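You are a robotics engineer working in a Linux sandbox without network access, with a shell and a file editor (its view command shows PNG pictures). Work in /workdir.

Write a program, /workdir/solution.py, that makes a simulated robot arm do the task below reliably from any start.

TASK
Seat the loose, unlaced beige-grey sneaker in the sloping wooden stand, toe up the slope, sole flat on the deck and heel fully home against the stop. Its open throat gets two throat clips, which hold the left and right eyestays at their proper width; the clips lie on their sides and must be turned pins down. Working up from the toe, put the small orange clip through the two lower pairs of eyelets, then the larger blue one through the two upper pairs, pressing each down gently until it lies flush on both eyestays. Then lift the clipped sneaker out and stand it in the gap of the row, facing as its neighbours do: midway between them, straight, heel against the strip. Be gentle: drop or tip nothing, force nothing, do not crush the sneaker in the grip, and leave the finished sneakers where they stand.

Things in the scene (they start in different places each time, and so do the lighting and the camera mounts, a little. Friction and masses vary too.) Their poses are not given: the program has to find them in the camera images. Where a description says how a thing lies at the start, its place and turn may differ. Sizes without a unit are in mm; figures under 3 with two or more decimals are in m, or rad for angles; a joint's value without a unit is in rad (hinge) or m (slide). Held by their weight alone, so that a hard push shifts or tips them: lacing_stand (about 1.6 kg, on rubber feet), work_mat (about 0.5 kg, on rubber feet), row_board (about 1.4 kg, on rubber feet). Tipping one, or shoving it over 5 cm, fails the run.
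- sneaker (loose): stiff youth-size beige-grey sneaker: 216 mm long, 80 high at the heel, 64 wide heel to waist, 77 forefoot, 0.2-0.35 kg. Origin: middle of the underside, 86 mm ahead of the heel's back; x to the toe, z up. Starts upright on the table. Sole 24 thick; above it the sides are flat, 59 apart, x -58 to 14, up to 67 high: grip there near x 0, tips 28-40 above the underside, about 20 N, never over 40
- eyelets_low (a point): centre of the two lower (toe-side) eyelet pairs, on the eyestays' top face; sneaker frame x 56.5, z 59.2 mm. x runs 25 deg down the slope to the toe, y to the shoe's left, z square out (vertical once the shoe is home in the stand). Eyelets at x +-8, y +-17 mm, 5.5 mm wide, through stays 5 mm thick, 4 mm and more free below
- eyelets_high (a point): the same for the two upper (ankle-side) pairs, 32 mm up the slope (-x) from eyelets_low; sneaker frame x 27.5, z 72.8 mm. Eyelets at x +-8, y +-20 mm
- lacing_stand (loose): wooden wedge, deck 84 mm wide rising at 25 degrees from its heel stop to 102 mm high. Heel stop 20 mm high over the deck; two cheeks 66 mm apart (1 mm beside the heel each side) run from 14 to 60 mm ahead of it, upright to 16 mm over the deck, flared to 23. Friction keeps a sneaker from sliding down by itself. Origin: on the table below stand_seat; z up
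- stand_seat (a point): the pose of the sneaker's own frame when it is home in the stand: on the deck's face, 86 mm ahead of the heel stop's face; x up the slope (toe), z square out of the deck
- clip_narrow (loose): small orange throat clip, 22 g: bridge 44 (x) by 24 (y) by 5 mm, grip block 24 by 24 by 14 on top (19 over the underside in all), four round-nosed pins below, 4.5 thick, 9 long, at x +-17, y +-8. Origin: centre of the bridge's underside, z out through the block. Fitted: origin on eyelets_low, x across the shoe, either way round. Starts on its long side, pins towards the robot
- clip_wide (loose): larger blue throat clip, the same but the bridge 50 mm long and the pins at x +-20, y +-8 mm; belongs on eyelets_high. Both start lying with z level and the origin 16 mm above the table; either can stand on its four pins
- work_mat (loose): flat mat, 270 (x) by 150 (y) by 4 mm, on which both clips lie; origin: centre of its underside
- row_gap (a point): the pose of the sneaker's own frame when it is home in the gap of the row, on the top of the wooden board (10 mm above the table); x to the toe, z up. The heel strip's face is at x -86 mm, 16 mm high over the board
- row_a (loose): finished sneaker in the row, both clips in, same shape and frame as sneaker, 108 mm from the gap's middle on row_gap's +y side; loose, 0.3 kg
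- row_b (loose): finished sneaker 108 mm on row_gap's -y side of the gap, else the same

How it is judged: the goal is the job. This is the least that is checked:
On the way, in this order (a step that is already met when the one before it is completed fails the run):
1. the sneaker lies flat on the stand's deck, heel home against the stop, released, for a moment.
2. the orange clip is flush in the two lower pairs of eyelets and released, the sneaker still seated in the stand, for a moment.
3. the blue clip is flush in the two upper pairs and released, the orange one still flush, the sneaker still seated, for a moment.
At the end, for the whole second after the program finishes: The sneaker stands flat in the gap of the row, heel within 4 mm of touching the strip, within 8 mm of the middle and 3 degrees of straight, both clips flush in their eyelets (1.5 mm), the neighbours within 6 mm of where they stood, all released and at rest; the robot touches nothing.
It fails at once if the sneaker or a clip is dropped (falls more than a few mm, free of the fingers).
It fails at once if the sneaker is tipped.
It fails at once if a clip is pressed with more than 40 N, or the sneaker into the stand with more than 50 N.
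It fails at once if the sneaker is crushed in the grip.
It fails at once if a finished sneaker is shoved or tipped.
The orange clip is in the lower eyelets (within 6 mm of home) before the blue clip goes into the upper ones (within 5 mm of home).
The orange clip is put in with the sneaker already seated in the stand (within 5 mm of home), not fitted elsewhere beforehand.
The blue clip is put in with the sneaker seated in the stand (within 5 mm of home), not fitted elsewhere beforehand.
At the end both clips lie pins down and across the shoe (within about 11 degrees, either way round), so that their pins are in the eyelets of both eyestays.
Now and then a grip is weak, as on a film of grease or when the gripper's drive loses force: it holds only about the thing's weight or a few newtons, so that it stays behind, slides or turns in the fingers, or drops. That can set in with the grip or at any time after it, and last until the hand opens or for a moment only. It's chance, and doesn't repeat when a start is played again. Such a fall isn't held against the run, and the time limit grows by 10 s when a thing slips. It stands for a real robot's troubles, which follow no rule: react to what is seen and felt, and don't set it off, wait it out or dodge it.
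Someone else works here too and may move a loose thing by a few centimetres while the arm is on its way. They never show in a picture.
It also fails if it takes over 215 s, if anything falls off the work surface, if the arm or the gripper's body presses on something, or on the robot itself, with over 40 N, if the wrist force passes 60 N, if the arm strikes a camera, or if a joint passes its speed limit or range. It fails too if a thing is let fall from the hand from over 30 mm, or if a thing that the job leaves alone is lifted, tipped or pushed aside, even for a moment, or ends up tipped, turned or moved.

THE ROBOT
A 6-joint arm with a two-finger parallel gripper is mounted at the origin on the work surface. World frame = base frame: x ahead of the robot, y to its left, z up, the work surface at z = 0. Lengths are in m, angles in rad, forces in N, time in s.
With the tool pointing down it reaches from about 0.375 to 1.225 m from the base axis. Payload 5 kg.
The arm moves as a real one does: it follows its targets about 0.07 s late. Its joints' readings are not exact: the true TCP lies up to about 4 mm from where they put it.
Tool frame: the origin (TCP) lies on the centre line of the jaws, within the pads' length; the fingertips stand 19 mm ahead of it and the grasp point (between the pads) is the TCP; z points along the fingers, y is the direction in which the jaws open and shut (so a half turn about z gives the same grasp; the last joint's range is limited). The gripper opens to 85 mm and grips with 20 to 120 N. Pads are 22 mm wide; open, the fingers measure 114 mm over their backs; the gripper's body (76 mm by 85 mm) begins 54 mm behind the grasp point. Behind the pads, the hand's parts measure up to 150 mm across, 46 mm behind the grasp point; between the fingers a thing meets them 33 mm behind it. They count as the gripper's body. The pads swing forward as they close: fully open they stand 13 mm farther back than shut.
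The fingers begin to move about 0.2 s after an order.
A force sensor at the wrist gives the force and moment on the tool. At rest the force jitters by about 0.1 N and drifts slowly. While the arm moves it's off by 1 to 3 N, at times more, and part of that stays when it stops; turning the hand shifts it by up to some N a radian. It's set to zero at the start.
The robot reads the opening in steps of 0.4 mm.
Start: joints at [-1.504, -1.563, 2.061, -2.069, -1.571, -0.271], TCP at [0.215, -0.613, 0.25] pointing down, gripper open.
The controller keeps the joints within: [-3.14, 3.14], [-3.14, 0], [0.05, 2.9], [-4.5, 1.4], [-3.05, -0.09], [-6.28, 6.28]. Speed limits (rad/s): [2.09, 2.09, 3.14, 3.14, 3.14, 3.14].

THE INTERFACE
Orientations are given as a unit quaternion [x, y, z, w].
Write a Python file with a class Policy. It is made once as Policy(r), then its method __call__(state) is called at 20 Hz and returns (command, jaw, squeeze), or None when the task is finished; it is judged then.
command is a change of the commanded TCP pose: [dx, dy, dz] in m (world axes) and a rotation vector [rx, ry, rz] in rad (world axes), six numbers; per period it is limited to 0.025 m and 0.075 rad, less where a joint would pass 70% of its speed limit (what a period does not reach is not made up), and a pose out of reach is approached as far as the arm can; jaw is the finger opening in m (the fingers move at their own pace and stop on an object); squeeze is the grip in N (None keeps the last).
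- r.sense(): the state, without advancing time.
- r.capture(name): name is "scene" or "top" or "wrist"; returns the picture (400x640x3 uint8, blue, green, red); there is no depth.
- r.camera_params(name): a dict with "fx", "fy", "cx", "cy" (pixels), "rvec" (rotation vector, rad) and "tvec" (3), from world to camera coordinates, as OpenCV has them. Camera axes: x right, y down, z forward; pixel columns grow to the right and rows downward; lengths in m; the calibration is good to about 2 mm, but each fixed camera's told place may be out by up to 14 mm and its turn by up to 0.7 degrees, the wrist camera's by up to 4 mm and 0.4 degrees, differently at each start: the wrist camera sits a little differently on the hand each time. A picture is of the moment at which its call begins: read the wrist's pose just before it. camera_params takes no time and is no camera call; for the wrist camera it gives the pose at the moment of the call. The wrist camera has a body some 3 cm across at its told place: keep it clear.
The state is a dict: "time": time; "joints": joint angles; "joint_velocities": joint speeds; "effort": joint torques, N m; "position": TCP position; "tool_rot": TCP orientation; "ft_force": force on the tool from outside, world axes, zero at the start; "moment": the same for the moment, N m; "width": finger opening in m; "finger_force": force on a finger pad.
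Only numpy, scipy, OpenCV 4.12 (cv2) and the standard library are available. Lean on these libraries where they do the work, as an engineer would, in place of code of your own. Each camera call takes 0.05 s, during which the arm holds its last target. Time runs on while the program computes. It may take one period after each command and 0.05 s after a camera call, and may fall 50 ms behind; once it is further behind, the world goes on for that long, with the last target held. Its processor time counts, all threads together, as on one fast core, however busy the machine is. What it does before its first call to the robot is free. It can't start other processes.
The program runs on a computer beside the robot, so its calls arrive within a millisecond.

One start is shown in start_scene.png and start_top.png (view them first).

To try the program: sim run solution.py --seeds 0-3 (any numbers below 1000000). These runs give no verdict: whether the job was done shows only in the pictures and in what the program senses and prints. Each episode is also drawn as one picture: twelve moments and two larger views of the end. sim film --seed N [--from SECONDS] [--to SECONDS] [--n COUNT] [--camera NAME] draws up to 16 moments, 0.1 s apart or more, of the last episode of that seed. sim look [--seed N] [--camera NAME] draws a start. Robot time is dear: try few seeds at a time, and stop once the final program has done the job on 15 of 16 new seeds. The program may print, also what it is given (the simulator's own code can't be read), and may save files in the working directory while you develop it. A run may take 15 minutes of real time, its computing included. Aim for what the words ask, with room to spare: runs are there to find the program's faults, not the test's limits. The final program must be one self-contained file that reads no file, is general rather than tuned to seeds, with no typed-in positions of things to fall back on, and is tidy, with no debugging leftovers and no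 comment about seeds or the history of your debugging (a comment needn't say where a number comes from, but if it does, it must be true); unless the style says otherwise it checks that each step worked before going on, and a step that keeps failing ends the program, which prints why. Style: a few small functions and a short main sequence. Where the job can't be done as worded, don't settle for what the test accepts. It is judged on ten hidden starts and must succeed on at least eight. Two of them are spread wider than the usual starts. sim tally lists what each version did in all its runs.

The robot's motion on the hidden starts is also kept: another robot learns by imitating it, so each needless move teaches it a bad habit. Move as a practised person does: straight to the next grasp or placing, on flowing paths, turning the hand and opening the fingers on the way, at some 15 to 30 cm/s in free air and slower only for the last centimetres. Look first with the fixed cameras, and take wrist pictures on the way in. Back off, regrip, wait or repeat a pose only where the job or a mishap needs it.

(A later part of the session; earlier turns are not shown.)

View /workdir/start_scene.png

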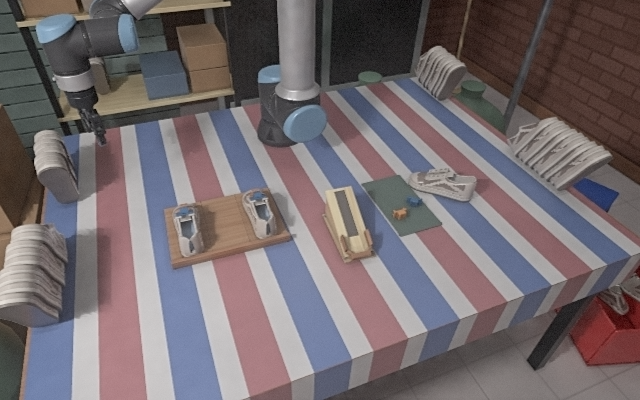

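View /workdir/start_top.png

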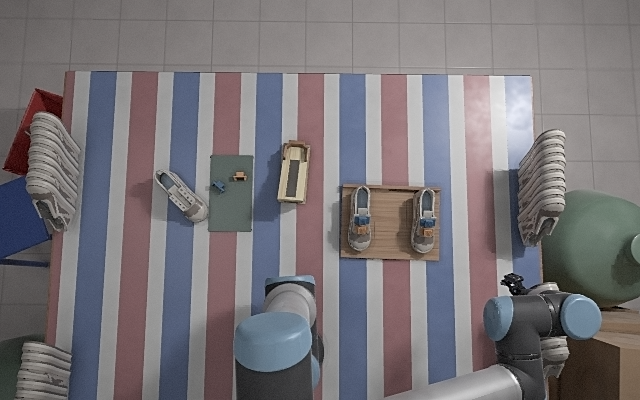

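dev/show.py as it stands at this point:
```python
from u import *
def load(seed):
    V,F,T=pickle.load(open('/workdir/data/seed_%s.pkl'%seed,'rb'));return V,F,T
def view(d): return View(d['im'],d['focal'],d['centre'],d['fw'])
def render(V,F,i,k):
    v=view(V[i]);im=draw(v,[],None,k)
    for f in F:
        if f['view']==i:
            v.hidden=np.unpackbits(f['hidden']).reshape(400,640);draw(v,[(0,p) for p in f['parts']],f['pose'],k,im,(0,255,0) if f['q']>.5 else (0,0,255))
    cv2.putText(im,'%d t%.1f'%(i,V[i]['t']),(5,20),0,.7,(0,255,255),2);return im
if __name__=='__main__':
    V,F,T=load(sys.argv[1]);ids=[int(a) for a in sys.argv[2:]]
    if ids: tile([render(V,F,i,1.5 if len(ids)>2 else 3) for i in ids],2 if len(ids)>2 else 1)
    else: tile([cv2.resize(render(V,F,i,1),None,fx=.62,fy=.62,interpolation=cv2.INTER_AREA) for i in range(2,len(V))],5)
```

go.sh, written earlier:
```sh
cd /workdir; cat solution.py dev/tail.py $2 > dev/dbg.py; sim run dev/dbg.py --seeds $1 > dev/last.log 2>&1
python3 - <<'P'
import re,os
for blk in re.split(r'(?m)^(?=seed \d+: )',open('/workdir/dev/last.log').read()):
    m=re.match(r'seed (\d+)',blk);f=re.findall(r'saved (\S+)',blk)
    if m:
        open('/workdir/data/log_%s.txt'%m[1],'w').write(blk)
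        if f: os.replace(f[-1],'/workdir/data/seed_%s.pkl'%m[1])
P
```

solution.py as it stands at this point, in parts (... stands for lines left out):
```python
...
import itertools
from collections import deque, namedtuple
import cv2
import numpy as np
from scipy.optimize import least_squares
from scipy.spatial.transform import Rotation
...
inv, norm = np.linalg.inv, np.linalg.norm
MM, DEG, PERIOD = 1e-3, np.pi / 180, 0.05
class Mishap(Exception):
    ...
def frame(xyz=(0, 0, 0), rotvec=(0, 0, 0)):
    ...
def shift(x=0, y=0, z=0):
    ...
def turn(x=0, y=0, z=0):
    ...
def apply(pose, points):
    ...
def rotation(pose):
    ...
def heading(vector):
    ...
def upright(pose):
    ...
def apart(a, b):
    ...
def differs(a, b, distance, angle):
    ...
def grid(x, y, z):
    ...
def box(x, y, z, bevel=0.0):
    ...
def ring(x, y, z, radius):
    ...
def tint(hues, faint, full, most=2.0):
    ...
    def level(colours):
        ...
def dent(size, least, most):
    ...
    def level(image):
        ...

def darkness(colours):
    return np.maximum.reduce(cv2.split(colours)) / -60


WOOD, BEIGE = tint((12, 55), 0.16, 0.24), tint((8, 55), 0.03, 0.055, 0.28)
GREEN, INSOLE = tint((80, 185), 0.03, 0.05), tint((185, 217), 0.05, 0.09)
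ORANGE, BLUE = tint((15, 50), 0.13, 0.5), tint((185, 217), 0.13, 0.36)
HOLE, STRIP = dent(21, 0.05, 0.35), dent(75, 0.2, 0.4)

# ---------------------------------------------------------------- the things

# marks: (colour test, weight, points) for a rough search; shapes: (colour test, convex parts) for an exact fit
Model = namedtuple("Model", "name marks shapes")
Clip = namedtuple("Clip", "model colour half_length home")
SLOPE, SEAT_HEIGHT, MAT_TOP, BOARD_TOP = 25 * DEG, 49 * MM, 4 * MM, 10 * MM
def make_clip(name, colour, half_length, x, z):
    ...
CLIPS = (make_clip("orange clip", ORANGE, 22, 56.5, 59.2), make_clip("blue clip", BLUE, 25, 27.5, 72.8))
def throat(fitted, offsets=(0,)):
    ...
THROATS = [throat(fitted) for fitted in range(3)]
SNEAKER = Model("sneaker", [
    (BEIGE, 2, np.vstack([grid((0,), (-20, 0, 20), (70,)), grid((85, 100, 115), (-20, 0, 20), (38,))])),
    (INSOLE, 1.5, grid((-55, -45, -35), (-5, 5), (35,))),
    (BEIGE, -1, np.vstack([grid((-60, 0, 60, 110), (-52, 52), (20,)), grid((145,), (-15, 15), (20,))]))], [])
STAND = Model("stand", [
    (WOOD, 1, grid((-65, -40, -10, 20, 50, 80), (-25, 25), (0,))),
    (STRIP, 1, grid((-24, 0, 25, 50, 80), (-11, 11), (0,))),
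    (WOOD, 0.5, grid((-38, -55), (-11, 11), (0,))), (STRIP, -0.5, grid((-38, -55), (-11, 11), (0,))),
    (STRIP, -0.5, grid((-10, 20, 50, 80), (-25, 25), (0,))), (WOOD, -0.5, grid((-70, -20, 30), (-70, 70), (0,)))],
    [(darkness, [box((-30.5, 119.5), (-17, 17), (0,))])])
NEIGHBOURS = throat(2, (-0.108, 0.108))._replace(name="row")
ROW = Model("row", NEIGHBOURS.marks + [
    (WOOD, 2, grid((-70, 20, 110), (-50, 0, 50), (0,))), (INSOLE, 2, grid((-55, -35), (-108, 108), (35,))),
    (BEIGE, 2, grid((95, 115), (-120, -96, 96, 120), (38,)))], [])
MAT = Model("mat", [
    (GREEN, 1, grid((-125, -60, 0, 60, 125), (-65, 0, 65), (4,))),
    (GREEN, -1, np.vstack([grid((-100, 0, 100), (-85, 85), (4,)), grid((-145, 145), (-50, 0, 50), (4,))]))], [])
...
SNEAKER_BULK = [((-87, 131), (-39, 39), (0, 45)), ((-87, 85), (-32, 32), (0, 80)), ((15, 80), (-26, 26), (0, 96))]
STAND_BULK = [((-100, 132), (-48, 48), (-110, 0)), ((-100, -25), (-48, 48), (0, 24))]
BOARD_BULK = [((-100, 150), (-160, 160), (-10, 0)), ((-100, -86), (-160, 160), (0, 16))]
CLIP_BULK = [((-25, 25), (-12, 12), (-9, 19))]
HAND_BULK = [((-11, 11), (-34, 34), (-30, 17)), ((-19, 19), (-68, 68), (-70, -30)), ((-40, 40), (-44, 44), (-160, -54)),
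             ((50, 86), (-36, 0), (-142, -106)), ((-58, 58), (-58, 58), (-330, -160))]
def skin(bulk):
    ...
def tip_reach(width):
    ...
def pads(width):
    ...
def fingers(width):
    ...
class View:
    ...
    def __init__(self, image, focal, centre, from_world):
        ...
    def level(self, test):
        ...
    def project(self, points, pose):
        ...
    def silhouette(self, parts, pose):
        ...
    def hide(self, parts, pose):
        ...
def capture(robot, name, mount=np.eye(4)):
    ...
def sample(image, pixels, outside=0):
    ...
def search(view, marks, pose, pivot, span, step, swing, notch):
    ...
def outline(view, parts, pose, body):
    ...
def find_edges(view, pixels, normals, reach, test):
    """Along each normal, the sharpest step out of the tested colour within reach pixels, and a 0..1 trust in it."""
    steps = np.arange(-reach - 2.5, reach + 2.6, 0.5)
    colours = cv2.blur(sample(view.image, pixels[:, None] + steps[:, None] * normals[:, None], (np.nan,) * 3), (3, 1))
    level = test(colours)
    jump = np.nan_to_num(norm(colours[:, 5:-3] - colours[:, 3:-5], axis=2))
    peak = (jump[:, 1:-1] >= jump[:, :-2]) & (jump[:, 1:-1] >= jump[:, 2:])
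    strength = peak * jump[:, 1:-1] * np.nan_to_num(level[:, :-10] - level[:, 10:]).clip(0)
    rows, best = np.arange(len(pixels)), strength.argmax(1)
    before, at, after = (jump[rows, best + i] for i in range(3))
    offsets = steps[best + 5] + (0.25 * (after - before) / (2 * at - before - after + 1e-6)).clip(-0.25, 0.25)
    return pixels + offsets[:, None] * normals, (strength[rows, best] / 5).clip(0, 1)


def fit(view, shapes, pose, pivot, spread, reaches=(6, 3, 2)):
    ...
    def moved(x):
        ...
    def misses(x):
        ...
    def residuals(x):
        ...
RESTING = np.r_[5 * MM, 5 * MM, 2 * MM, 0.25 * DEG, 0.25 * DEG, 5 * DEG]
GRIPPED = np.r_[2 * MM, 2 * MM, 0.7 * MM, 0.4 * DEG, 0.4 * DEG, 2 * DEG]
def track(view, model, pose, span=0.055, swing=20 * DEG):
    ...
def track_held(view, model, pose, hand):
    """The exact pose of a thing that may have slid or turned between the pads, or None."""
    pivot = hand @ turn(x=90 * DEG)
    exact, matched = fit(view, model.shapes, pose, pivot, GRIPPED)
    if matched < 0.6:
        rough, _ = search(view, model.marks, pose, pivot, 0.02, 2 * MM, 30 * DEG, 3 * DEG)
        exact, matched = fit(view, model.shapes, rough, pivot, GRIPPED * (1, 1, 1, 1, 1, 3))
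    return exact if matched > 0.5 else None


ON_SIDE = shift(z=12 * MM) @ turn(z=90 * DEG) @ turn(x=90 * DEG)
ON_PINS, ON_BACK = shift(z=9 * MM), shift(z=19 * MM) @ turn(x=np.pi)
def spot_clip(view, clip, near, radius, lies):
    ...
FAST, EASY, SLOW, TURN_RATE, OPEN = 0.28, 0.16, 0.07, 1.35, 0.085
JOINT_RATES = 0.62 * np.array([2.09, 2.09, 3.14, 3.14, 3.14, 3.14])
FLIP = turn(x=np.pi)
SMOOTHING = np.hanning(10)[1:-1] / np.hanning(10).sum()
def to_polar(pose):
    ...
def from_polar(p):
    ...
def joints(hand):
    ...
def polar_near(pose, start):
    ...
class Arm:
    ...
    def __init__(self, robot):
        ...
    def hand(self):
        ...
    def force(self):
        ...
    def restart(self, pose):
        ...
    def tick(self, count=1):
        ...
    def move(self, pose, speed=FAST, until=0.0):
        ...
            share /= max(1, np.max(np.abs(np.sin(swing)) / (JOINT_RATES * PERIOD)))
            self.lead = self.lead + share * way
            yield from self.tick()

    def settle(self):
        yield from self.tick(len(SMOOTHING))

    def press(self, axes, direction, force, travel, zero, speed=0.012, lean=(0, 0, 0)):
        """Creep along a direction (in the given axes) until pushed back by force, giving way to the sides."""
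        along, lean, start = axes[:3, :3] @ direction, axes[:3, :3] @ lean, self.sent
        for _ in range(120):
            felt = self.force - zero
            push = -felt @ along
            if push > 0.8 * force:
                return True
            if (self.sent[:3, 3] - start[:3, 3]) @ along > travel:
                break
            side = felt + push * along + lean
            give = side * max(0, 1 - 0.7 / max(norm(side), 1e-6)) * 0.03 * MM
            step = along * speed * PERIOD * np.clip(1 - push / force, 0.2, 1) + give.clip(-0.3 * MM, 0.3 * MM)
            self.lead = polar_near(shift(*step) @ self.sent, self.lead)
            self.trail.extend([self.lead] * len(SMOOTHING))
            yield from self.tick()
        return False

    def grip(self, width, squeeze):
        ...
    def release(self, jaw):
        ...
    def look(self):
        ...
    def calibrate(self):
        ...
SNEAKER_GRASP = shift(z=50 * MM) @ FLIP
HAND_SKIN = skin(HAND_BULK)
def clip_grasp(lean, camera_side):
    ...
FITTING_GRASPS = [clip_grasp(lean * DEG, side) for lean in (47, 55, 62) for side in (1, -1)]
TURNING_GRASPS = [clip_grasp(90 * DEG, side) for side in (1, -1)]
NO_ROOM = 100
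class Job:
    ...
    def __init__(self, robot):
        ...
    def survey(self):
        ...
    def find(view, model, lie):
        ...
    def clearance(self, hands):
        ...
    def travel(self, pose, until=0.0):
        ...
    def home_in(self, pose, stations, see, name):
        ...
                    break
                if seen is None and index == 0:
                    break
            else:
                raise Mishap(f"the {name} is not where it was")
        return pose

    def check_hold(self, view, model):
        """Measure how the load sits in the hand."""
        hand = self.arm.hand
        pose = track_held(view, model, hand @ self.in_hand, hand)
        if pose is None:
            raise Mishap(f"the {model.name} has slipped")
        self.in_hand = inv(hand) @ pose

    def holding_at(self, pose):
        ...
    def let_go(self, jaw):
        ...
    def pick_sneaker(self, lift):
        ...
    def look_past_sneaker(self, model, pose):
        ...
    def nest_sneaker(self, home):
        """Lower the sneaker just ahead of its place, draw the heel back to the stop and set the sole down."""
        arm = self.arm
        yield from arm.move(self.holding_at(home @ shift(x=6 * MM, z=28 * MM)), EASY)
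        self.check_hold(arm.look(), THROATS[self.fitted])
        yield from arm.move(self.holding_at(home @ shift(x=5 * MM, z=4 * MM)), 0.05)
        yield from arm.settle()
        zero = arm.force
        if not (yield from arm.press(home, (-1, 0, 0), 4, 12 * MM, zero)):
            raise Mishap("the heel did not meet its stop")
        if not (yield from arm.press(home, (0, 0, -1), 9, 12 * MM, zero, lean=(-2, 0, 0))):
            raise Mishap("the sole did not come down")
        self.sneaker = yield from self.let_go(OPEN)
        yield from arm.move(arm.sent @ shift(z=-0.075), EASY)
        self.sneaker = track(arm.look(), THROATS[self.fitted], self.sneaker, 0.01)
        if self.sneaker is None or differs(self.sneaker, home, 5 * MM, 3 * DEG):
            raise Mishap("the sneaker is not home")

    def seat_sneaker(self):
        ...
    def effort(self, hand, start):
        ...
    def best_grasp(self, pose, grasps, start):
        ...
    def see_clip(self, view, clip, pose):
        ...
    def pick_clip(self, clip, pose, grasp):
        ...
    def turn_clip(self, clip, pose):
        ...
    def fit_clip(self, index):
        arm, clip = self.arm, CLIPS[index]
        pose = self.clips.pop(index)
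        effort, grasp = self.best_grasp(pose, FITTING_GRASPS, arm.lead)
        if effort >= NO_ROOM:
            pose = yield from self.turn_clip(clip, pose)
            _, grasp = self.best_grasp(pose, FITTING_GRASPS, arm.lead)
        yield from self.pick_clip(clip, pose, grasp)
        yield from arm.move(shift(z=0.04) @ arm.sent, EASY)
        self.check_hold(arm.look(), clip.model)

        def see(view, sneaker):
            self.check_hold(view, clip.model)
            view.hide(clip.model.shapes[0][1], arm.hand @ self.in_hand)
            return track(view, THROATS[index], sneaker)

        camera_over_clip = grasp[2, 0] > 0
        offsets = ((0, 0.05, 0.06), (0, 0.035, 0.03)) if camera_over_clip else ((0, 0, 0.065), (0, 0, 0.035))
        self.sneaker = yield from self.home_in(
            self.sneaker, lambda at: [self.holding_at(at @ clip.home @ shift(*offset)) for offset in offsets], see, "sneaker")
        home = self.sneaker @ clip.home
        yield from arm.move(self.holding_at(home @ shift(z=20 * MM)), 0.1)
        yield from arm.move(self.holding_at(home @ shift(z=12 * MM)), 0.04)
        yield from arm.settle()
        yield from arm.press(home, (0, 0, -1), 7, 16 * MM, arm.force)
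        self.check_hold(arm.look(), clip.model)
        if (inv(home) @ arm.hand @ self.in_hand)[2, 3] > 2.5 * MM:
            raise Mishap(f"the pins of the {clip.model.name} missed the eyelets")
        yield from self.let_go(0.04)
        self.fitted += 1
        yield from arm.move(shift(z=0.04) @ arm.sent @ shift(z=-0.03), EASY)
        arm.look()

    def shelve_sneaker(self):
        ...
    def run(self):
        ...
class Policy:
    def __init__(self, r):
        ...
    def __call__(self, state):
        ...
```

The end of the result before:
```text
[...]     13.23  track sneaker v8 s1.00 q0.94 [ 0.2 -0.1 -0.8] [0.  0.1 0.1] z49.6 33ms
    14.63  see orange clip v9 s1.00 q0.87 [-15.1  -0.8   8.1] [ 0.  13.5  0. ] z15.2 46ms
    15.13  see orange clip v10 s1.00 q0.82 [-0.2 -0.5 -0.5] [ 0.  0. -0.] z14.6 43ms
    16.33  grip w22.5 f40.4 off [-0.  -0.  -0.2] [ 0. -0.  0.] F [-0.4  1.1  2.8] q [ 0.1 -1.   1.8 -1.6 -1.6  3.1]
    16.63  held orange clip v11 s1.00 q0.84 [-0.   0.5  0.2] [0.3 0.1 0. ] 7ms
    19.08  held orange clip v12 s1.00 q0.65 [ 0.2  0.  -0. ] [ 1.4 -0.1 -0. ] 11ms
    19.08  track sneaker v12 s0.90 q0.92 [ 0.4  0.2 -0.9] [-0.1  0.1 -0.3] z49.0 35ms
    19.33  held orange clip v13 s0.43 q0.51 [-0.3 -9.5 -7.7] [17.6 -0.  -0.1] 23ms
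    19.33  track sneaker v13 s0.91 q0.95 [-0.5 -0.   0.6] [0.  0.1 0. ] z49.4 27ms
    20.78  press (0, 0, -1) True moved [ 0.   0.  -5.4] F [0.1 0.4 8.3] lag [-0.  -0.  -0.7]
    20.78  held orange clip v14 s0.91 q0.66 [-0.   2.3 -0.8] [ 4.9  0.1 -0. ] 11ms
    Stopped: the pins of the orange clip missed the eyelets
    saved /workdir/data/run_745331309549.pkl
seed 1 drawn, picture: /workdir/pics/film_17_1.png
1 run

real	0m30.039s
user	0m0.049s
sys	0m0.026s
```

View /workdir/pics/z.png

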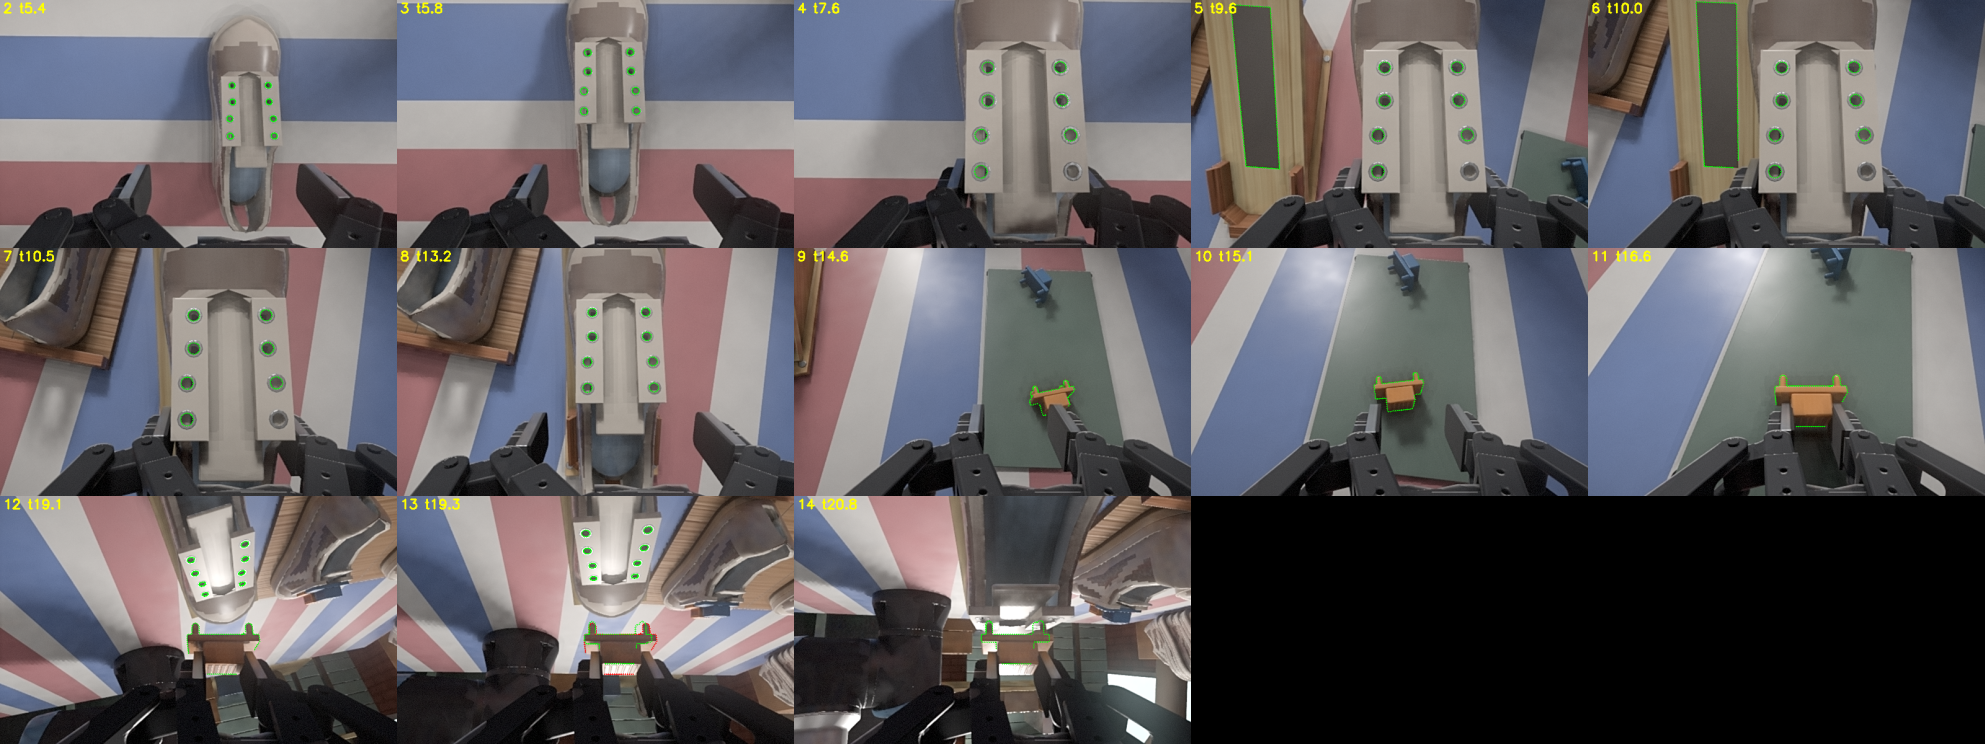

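```bash
cd /workdir; cat > dev/zoom.py <<'E'
from show import *
out=[]
for a in sys.argv[1:]:
    s,i=a.split(':');V,F,T=load(s);im=render(V,F,int(i),4);m=crop(im,(365*4,240*4),900,760);cv2.putText(m,a,(5,20),0,.7,(0,255,255),2);out.append(m)
tile(out,2)
E
python3 dev/zoom.py 1:11 1:12 1:13 1:14
cat > dev/tr.py <<'E'
from show import *
V,F,T=load(sys.argv[1]);a,b=map(float,sys.argv[2:4])
for t in T:
    s=t['st']
    if a<=s['time']<=b: print('%.2f'%s['time'],s['position']/MM,(t['sent'][:3,3]-s['position'])/MM,'F',s['ft_force'],'M',s['moment'],'w%.1f f%.1f j%.0f'%(s['width']/MM,s['finger_force'],t['jaw']/MM))
E
python3 dev/tr.py 1 10.9 13.0;  python3 dev/tr.py 1 15.6 16.6; python3 dev/tr.py 1 19.8 21
```

View /workdir/pics/z.png

```text
10.93 [ 522.21 -101.09  117.7 ] [-1.96 -0.53 -5.16] F [-1.53  0.86 -1.09] M [ 0.26 -1.13 -0.  ] w58.8 f28.3 j0
10.98 [ 521.33 -101.29  115.39] [-2.01 -0.54 -5.16] F [-1.43  0.42 -0.95] M [ 0.25 -1.12 -0.  ] w58.8 f28.3 j0
11.03 [ 520.42 -101.51  113.11] [-2.03 -0.53 -5.17] F [-2.01  0.34 -0.82] M [ 0.26 -1.12 -0.02] w58.8 f28.3 j0
11.08 [ 519.51 -101.69  110.83] [-1.99 -0.54 -5.05] F [-2.76  1.28 -0.16] M [ 0.5  -1.04 -0.07] w58.8 f28.3 j0
11.13 [ 518.57 -101.88  108.53] [-1.81 -0.52 -4.64] F [-1.79  1.51 -1.44] M [ 0.45 -1.11 -0.05] w58.8 f28.3 j0
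11.18 [ 517.68 -102.07  106.35] [-1.5  -0.46 -3.91] F [-1.93  1.24 -1.27] M [ 0.41 -1.09 -0.05] w58.8 f28.3 j0
11.23 [ 516.87 -102.23  104.39] [-1.08 -0.38 -2.9 ] F [-1.86  1.35 -1.37] M [ 0.39 -1.1  -0.05] w58.8 f28.3 j0
11.28 [ 516.2  -102.37  102.8 ] [-0.61 -0.28 -1.81] F [-1.66  1.33 -1.61] M [ 0.37 -1.1  -0.04] w58.8 f28.3 j0
11.33 [ 515.73 -102.46  101.67] [-0.22 -0.21 -0.86] F [-1.89  1.5  -1.77] M [ 0.34 -1.11 -0.03] w58.8 f28.3 j0
11.38 [ 515.47 -102.51  101.  ] [ 0.03 -0.16 -0.24] F [-1.52  0.86 -1.54] M [ 0.34 -1.11 -0.03] w58.8 f28.3 j0
11.43 [ 515.36 -102.54  100.7 ] [ 0.14 -0.13  0.07] F [-1.97  1.01 -1.72] M [ 0.37 -1.09 -0.02] w58.8 f28.3 j0
11.48 [ 515.33 -102.57  100.61] [ 0.7   0.02 -0.09] F [-1.63  1.05 -1.31] M [ 0.39 -1.08 -0.05] w58.8 f28.3 j0
11.53 [ 515.4  -102.52  100.58] [ 1.12  0.08 -0.3 ] F [-1.91  0.83 -1.27] M [ 0.4  -1.   -0.06] w58.8 f28.3 j0
11.58 [ 515.74 -102.42  100.43] [ 1.28  0.1  -0.39] F [-1.91  1.32 -1.27] M [ 0.45 -1.   -0.08] w58.8 f28.3 j0
11.63 [ 516.21 -102.33  100.22] [ 1.27  0.11 -0.39] F [-2.33  1.49 -1.27] M [ 0.52 -0.99 -0.11] w58.8 f28.3 j0
11.68 [ 516.69 -102.22   99.97] [ 1.28  0.11 -0.37] F [-2.26  1.24 -1.61] M [ 0.56 -0.97 -0.12] w58.8 f28.3 j0
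11.73 [ 517.16 -102.1    99.74] [ 1.3   0.11 -0.38] F [-2.07  1.42 -1.54] M [ 0.56 -0.97 -0.11] w58.8 f28.3 j0
11.78 [ 517.64 -102.     99.52] [ 1.35  0.13 -0.41] F [-1.88  1.69 -1.77] M [ 0.56 -0.96 -0.11] w58.8 f28.3 j0
11.83 [ 518.14 -101.88   99.27] [ 1.32  0.12 -0.39] F [-2.25  1.66 -1.09] M [ 0.56 -0.95 -0.11] w58.8 f28.3 j0
11.88 [ 518.65 -101.77   99.02] [ 1.2   0.11 -0.32] F [-2.69  1.89 -0.76] M [ 0.56 -0.83 -0.1 ] w58.8 f28.3 j0
11.93 [ 518.99 -101.68   98.81] [ 0.56 -0.04 -0.52] F [-6.54  0.04  2.7 ] M [ 0.07  0.69 -0.07] w58.8 f28.4 j0
11.98 [ 519.23 -101.64   98.59] [ 0.01 -0.16 -0.67] F [-7.3  -0.33  3.37] M [-0.    1.06 -0.09] w58.8 f28.4 j0
12.03 [ 519.18 -101.71   98.29] [-0.24 -0.16 -0.75] F [-6.84 -0.23  3.24] M [-0.02  0.9  -0.06] w58.8 f28.4 j0
12.08 [ 518.93 -101.78   97.91] [-0.29 -0.16 -0.83] F [-6.02 -0.28  1.77] M [-0.03  0.54 -0.04] w58.8 f28.5 j0
12.13 [ 518.68 -101.82   97.53] [-0.32 -0.18 -0.93] F [-5.27  0.07  1.15] M [ 0.05  0.14 -0.04] w58.8 f28.5 j0
12.18 [ 518.44 -101.87   97.1 ] [-0.33 -0.19 -0.99] F [-4.47  0.3   0.88] M [ 0.12 -0.13 -0.03] w58.8 f28.5 j0
12.23 [ 518.2  -101.93   96.62] [-0.32 -0.18 -1.03] F [-4.14  0.68  0.44] M [ 0.17 -0.31 -0.05] w58.8 f28.4 j0
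12.28 [ 517.96 -101.98   96.14] [-0.31 -0.18 -0.92] F [-4.67  0.49  2.77] M [ 0.13  0.1  -0.06] w58.8 f28.6 j0
12.33 [ 517.77 -102.08   95.78] [-0.12 -0.08 -0.55] F [-7.22  1.73 11.9 ] M [ 0.47  1.44 -0.15] w58.8 f29.4 j85
12.38 [ 517.69 -102.18   95.6 ] [-0.04  0.02 -0.38] F [-8.49  3.33 16.93] M [ 0.8   2.15 -0.27] w58.8 f29.9 j85
12.43 [ 517.68 -102.18   95.59] [-0.03  0.02 -0.36] F [-8.5   3.68 16.88] M [ 0.95  2.13 -0.3 ] w58.8 f30.0 j85
12.48 [ 517.68 -102.18   95.6 ] [-0.03  0.02 -0.37] F [-8.56  3.69 16.27] M [ 0.92  2.05 -0.3 ] w58.8 f30.0 j85
12.53 [ 517.69 -102.18   95.6 ] [-0.04  0.02 -0.38] F [-8.43  3.61 15.72] M [ 0.91  2.01 -0.29] w58.8 f30.0 j85
12.58 [ 517.71 -102.17   95.43] [-0.06  0.01 -0.2 ] F [-1.45  0.88  0.57] M [ 0.2  -0.84 -0.01] w64.6 f0.0 j85
12.63 [ 517.67 -102.16   95.3 ] [-0.02 -0.   -0.08] F [-1.72  0.65  1.  ] M [ 0.2  -0.83 -0.01] w71.4 f0.0 j85
12.68 [ 517.65 -102.15   95.25] [ 0.   -0.01 -0.03] F [-1.6   0.62  0.79] M [ 0.2  -0.83 -0.  ] w78.3 f0.0 j85
12.73 [ 517.65 -102.15   95.24] [0.08 0.01 0.18] F [-1.66  0.63  1.04] M [ 0.19 -0.83 -0.01] w84.0 f0.0 j85
12.78 [ 517.66 -102.16   95.25] [0.46 0.09 1.02] F [-1.77  0.75  0.75] M [ 0.2  -0.82 -0.01] w84.8 f0.0 j85
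12.83 [ 517.67 -102.07   95.41] [1.37 0.2  2.93] F [-1.84  0.66  0.39] M [ 0.19 -0.83 -0.01] w85.2 f0.0 j85
12.88 [ 517.96 -101.99   96.08] [2.7  0.47 5.89] F [-1.63  0.44  0.08] M [ 0.2  -0.82 -0.01] w85.2 f0.0 j85
12.93 [ 518.66 -101.79   97.77] [4.33 0.77 9.42] F [-1.42  0.81  0.09] M [ 0.19 -0.82 -0.01] w85.2 f0.0 j85
12.98 [ 520.   -101.5   100.87] [ 5.86  1.11 12.74] F [-1.75 -0.36 -0.14] M [ 0.2  -0.83 -0.  ] w85.2 f0.0 j85
15.63 [633.16 246.25  41.88] [-4.72 -1.19 -6.35] F [-1.46  0.53  0.49] M [ 0.32 -1.36 -0.01] w40.1 f0.0 j40
15.68 [631.13 245.74  39.13] [-4.67 -1.18 -6.28] F [-1.21  1.23 -0.01] M [ 0.33 -1.36 -0.01] w40.1 f0.0 j40
15.73 [629.09 245.22  36.39] [-4.4  -1.11 -5.93] F [-1.1   1.5  -0.04] M [ 0.31 -1.35 -0.01] w40.1 f0.0 j40
15.78 [627.09 244.72  33.7 ] [-3.81 -0.97 -5.15] F [-1.03  0.83 -0.19] M [ 0.31 -1.36 -0.01] w40.1 f0.0 j40
15.83 [625.27 244.27  31.26] [-2.97 -0.78 -4.03] F [-1.    0.48  0.34] M [ 0.33 -1.38 -0.02] w40.1 f0.0 j40
15.88 [623.72 243.87  29.19] [-1.96 -0.51 -2.7 ] F [-1.52  0.59  0.44] M [ 0.32 -1.38 -0.01] w40.1 f0.0 j0
15.93 [622.54 243.59  27.65] [-0.99 -0.28 -1.45] F [-1.25  0.91  0.75] M [ 0.32 -1.37 -0.02] w40.1 f0.0 j0
15.98 [621.83 243.4   26.71] [-0.33 -0.1  -0.57] F [-1.25  0.56  0.64] M [ 0.33 -1.36 -0.01] w40.1 f0.0 j0
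16.03 [621.49 243.32  26.24] [ 0.01 -0.03 -0.1 ] F [-1.58  0.57  0.55] M [ 0.31 -1.37  0.  ] w40.1 f0.0 j0
16.08 [621.41 243.3   26.1 ] [ 0.08 -0.    0.03] F [-1.05  0.55  0.69] M [ 0.32 -1.37 -0.01] w40.1 f0.0 j0
16.13 [621.45 243.29  26.1 ] [0.05 0.01 0.04] F [-1.37  0.78  0.73] M [ 0.32 -1.36 -0.01] w34.0 f0.0 j0
16.18 [621.46 243.28  26.11] [0.03 0.01 0.02] F [-1.06  0.9   0.87] M [ 0.33 -1.36 -0.01] w26.7 f0.0 j0
16.23 [621.64 243.31  26.23] [-0.14 -0.02 -0.1 ] F [-1.28  0.74  1.86] M [ 0.29 -1.18 -0.02] w22.5 f40.2 j0
16.28 [621.62 243.31  26.25] [-0.12 -0.01 -0.11] F [-0.39  0.84  2.53] M [ 0.3  -1.14 -0.05] w22.5 f40.4 j0
16.33 [621.62 243.31  26.24] [-0.12 -0.02  0.1 ] F [-0.36  1.07  2.78] M [ 0.3  -1.13 -0.04] w22.5 f40.4 j0
16.38 [621.62 243.31  26.26] [-0.12 -0.02  1.02] F [-0.24  1.03  2.  ] M [ 0.32 -1.3  -0.04] w22.5 f40.3 j0
16.43 [621.5 243.3  26.4] [-0.   -0.01  3.16] F [-1.12  0.77  0.33] M [ 0.34 -1.44  0.  ] w22.5 f40.2 j0
16.48 [621.41 243.28  27.11] [0.09 0.02 6.46] F [-1.48  0.44 -0.22] M [ 0.35 -1.49 -0.  ] w22.5 f40.2 j0
16.53 [621.31 243.26  28.93] [ 0.19  0.04 10.36] F [-1.5   0.92 -1.01] M [ 0.35 -1.52 -0.02] w22.5 f40.2 j0
16.58 [621.22 243.24  32.32] [ 0.27  0.05 13.81] F [-1.48  0.67 -1.3 ] M [ 0.36 -1.54 -0.  ] w22.5 f40.2 j0
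19.83 [ 496.01 -107.38  176.9 ] [ 4.07  0.93 -5.55] F [ 2.83  1.93 -2.91] M [ 0.49 -2.02  0.02] w22.5 f40.2 j0
19.88 [ 498.25 -106.89  174.08] [ 2.28  0.55 -4.61] F [ 2.11  2.24 -3.08] M [ 0.49 -2.08  0.02] w22.5 f40.2 j0
19.93 [ 499.66 -106.56  171.61] [ 0.98  0.24 -3.59] F [ 1.13  1.92 -3.62] M [ 0.5  -2.08  0.02] w22.5 f40.2 j0
19.98 [ 500.36 -106.4   169.64] [ 0.28  0.09 -2.62] F [ 0.15  2.16 -2.93] M [ 0.5  -2.05  0.02] w22.5 f40.2 j0
20.03 [ 500.61 -106.32  168.08] [ 0.04  0.01 -1.63] F [ 0.39  2.15 -2.71] M [ 0.47 -1.98  0.01] w22.5 f40.2 j0
20.08 [ 500.67 -106.29  167.05] [-0.02 -0.02 -0.83] F [ 0.21  2.31 -2.43] M [ 0.47 -1.94 -0.01] w22.5 f40.2 j0
20.13 [ 500.64 -106.29  166.46] [ 0.01 -0.02 -0.29] F [ 0.29  2.14 -2.11] M [ 0.47 -1.93 -0.01] w22.5 f40.2 j0
20.18 [ 500.63 -106.3   166.18] [ 0.02 -0.01 -0.02] F [ 0.55  2.07 -2.29] M [ 0.47 -1.92  0.03] w22.5 f40.2 j0
20.23 [ 500.62 -106.3   166.09] [ 0.03 -0.01 -0.52] F [ 0.71  2.42 -2.29] M [ 0.46 -1.9  -0.  ] w22.5 f40.2 j0
20.28 [ 500.64 -106.31  166.06] [ 0.02  0.   -1.05] F [ 0.37  2.24 -1.84] M [ 0.44 -1.86  0.01] w22.5 f40.2 j0
20.33 [ 500.68 -106.31  165.71] [-0.02  0.01 -1.29] F [ 0.61  2.04 -2.11] M [ 0.46 -1.9   0.01] w22.5 f40.2 j0
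20.38 [ 500.68 -106.31  165.18] [-0.01  0.01 -1.32] F [ 1.01  1.98 -1.82] M [ 0.46 -1.9   0.  ] w22.5 f40.2 j0
20.43 [ 500.66 -106.3   164.61] [ 0.    0.   -1.35] F [ 0.78  2.48 -2.57] M [ 0.45 -1.9   0.01] w22.5 f40.2 j0
20.48 [ 500.66 -106.3   164.03] [ 0.01  0.01 -1.37] F [ 0.74  2.12 -2.48] M [ 0.46 -1.9  -0.  ] w22.5 f40.2 j0
20.53 [ 500.67 -106.29  163.45] [ 0.    0.   -1.36] F [ 0.68  2.21 -1.94] M [ 0.46 -1.91  0.02] w22.5 f40.2 j0
20.58 [ 500.67 -106.29  162.84] [ 0.01 -0.   -1.34] F [ 0.26  1.69 -2.1 ] M [ 0.46 -1.91  0.01] w22.5 f40.2 j0
20.63 [ 500.66 -106.29  162.26] [ 0.02  0.   -1.33] F [ 0.6   1.86 -2.02] M [ 0.46 -1.9   0.01] w22.5 f40.2 j0
20.68 [ 500.67 -106.29  161.69] [ 0.01  0.   -1.31] F [ 0.6   1.96 -1.73] M [ 0.46 -1.89 -0.  ] w22.5 f40.2 j0
20.73 [ 500.67 -106.29  161.11] [ 0.02  0.   -1.17] F [ 0.79  1.98 -0.45] M [ 0.36 -1.56 -0.01] w22.5 f40.3 j0
20.78 [ 500.69 -106.3   160.67] [-0.01  0.02 -0.73] F [1.08 2.33 6.  ] M [ 0.07  0.05 -0.11] w22.5 f40.6 j0
```

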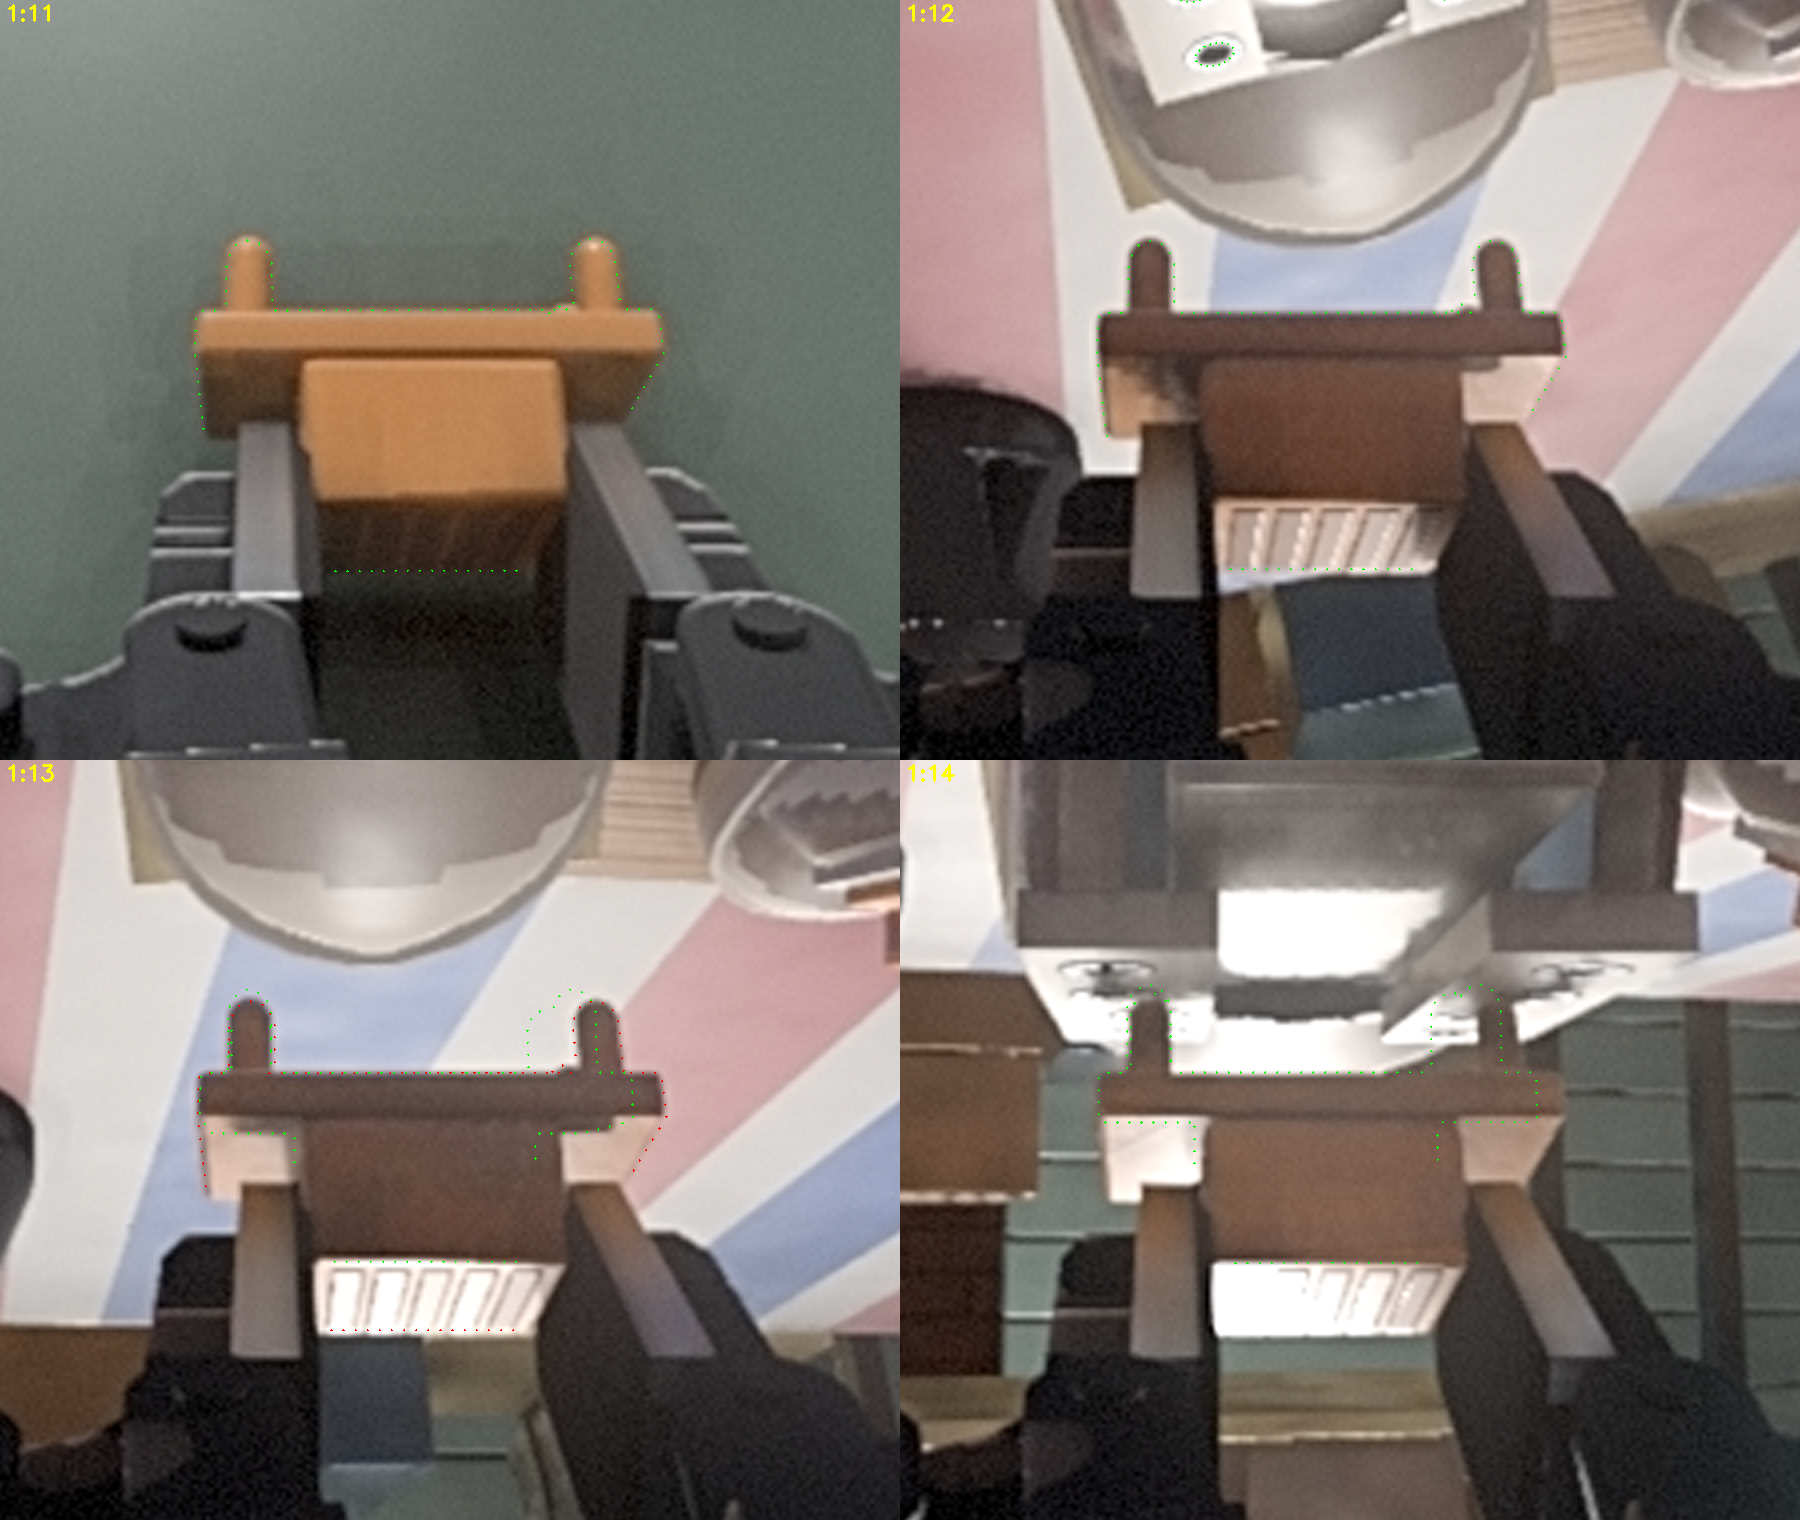

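```bash
cd /workdir; python3 - <<'E'
s=open('/workdir/solution.py').read()
s=s.replace("np.nan_to_num(level[:, :-10] - level[:, 10:]).clip(0)","np.nan_to_num(0.2 + level[:, :-10] - level[:, 10:]).clip(0)")
s=s.replace("(strength[rows, best] / 5)","(strength[rows, best] / 7)")
s=s.replace("tint((15, 50), 0.13, 0.5)","tint((10, 50), 0.13, 0.5)")
a=s.index("    exact, matched = fit(view, model.shapes, pose, pivot, GRIPPED)");b=s.index("ON_SIDE =")
s=s[:a]+'''    exact, matched = fit(view, model.shapes, pose, pivot, GRIPPED, (3, 2))
    if matched < 0.6:
        rough, _ = search(view, model.marks, pose, pivot, 0.02, 2 * MM, 30 * DEG, 3 * DEG)
        slipped, better = fit(view, model.shapes, rough, pivot, GRIPPED * (1, 1, 1, 1, 1, 3))
        if better > max(matched + 0.15, 0.6):
            return slipped
    return exact if matched > 0.45 else None


'''+s[b:]
s=s.replace('''            if push > 0.8 * force:
                return True''','''            if push > 0.8 * force:
                self.lead = polar_near(self.hand, self.lead)
                self.trail.extend([self.lead] * len(SMOOTHING))
                return True''').replace("0.03 * MM","0.015 * MM").replace("speed=0.012","speed=0.009")
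s=s.replace('''        self.in_hand = inv(hand) @ pose

''','''        if afresh or differs(pose, hand @ self.in_hand, 1.2 * MM, 3 * DEG):
            self.in_hand = inv(hand) @ pose

''').replace("def check_hold(self, view, model):","def check_hold(self, view, model, afresh=False):")
s=s.replace('''EASY)
        self.check_hold(arm.look(), clip.model)''','''EASY)
        self.check_hold(arm.look(), clip.model, True)''')
s=s.replace("self.check_hold(arm.look(), THROATS[self.fitted])","self.check_hold(arm.look(), THROATS[self.fitted], True)")
s=s.replace("(0, 0, -1), 9, 12","(0, 0, -1), 7, 12").replace("(0, 0, -1), 7, 16","(0, 0, -1), 6, 16")
open('/workdir/solution.py','w').write(s)
E
time bash dev/go.sh 1; cat dev/last.log; python3 dev/show.py 1
```

View /workdir/pics/z.png

```text
seed 1: ran (8.97 s, 0.37 s of it while the program computed)
  peaks (forces smoothed over 0.04 s; joint_speed as a share of its limit): {'wrist_N': 4.58, 'joint_speed': 0.21}
  printed:
    5.37  track sneaker v2 s1.00 q0.95 [14.3  6.4 -0.4] [-0.   0.   0.9] z-0.4 31ms
    5.82  track sneaker v3 s1.00 q0.88 [0.5 0.  0.6] [ 0.   0.  -0.1] z0.2 31ms
    7.07  grip w58.8 f28.8 off [-0.1 -0.1 -0.1] [ 0. -0.  0.] F [-0.1  0.1  1.8] q [ 0.6 -1.4  2.3 -2.5 -1.6  2.1]
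    7.57  held sneaker v4 s1.00 q0.87 [ -1.4   0.3 -28.7] [ 0.   1.4 -0. ] 35ms
    Stopped: the fingers lost their hold
    saved /workdir/data/run_809814271206.pkl
seed 1 drawn, picture: /workdir/pics/film_18_1.png
1 run

real	0m23.180s
user	0m0.053s
sys	0m0.018s
```

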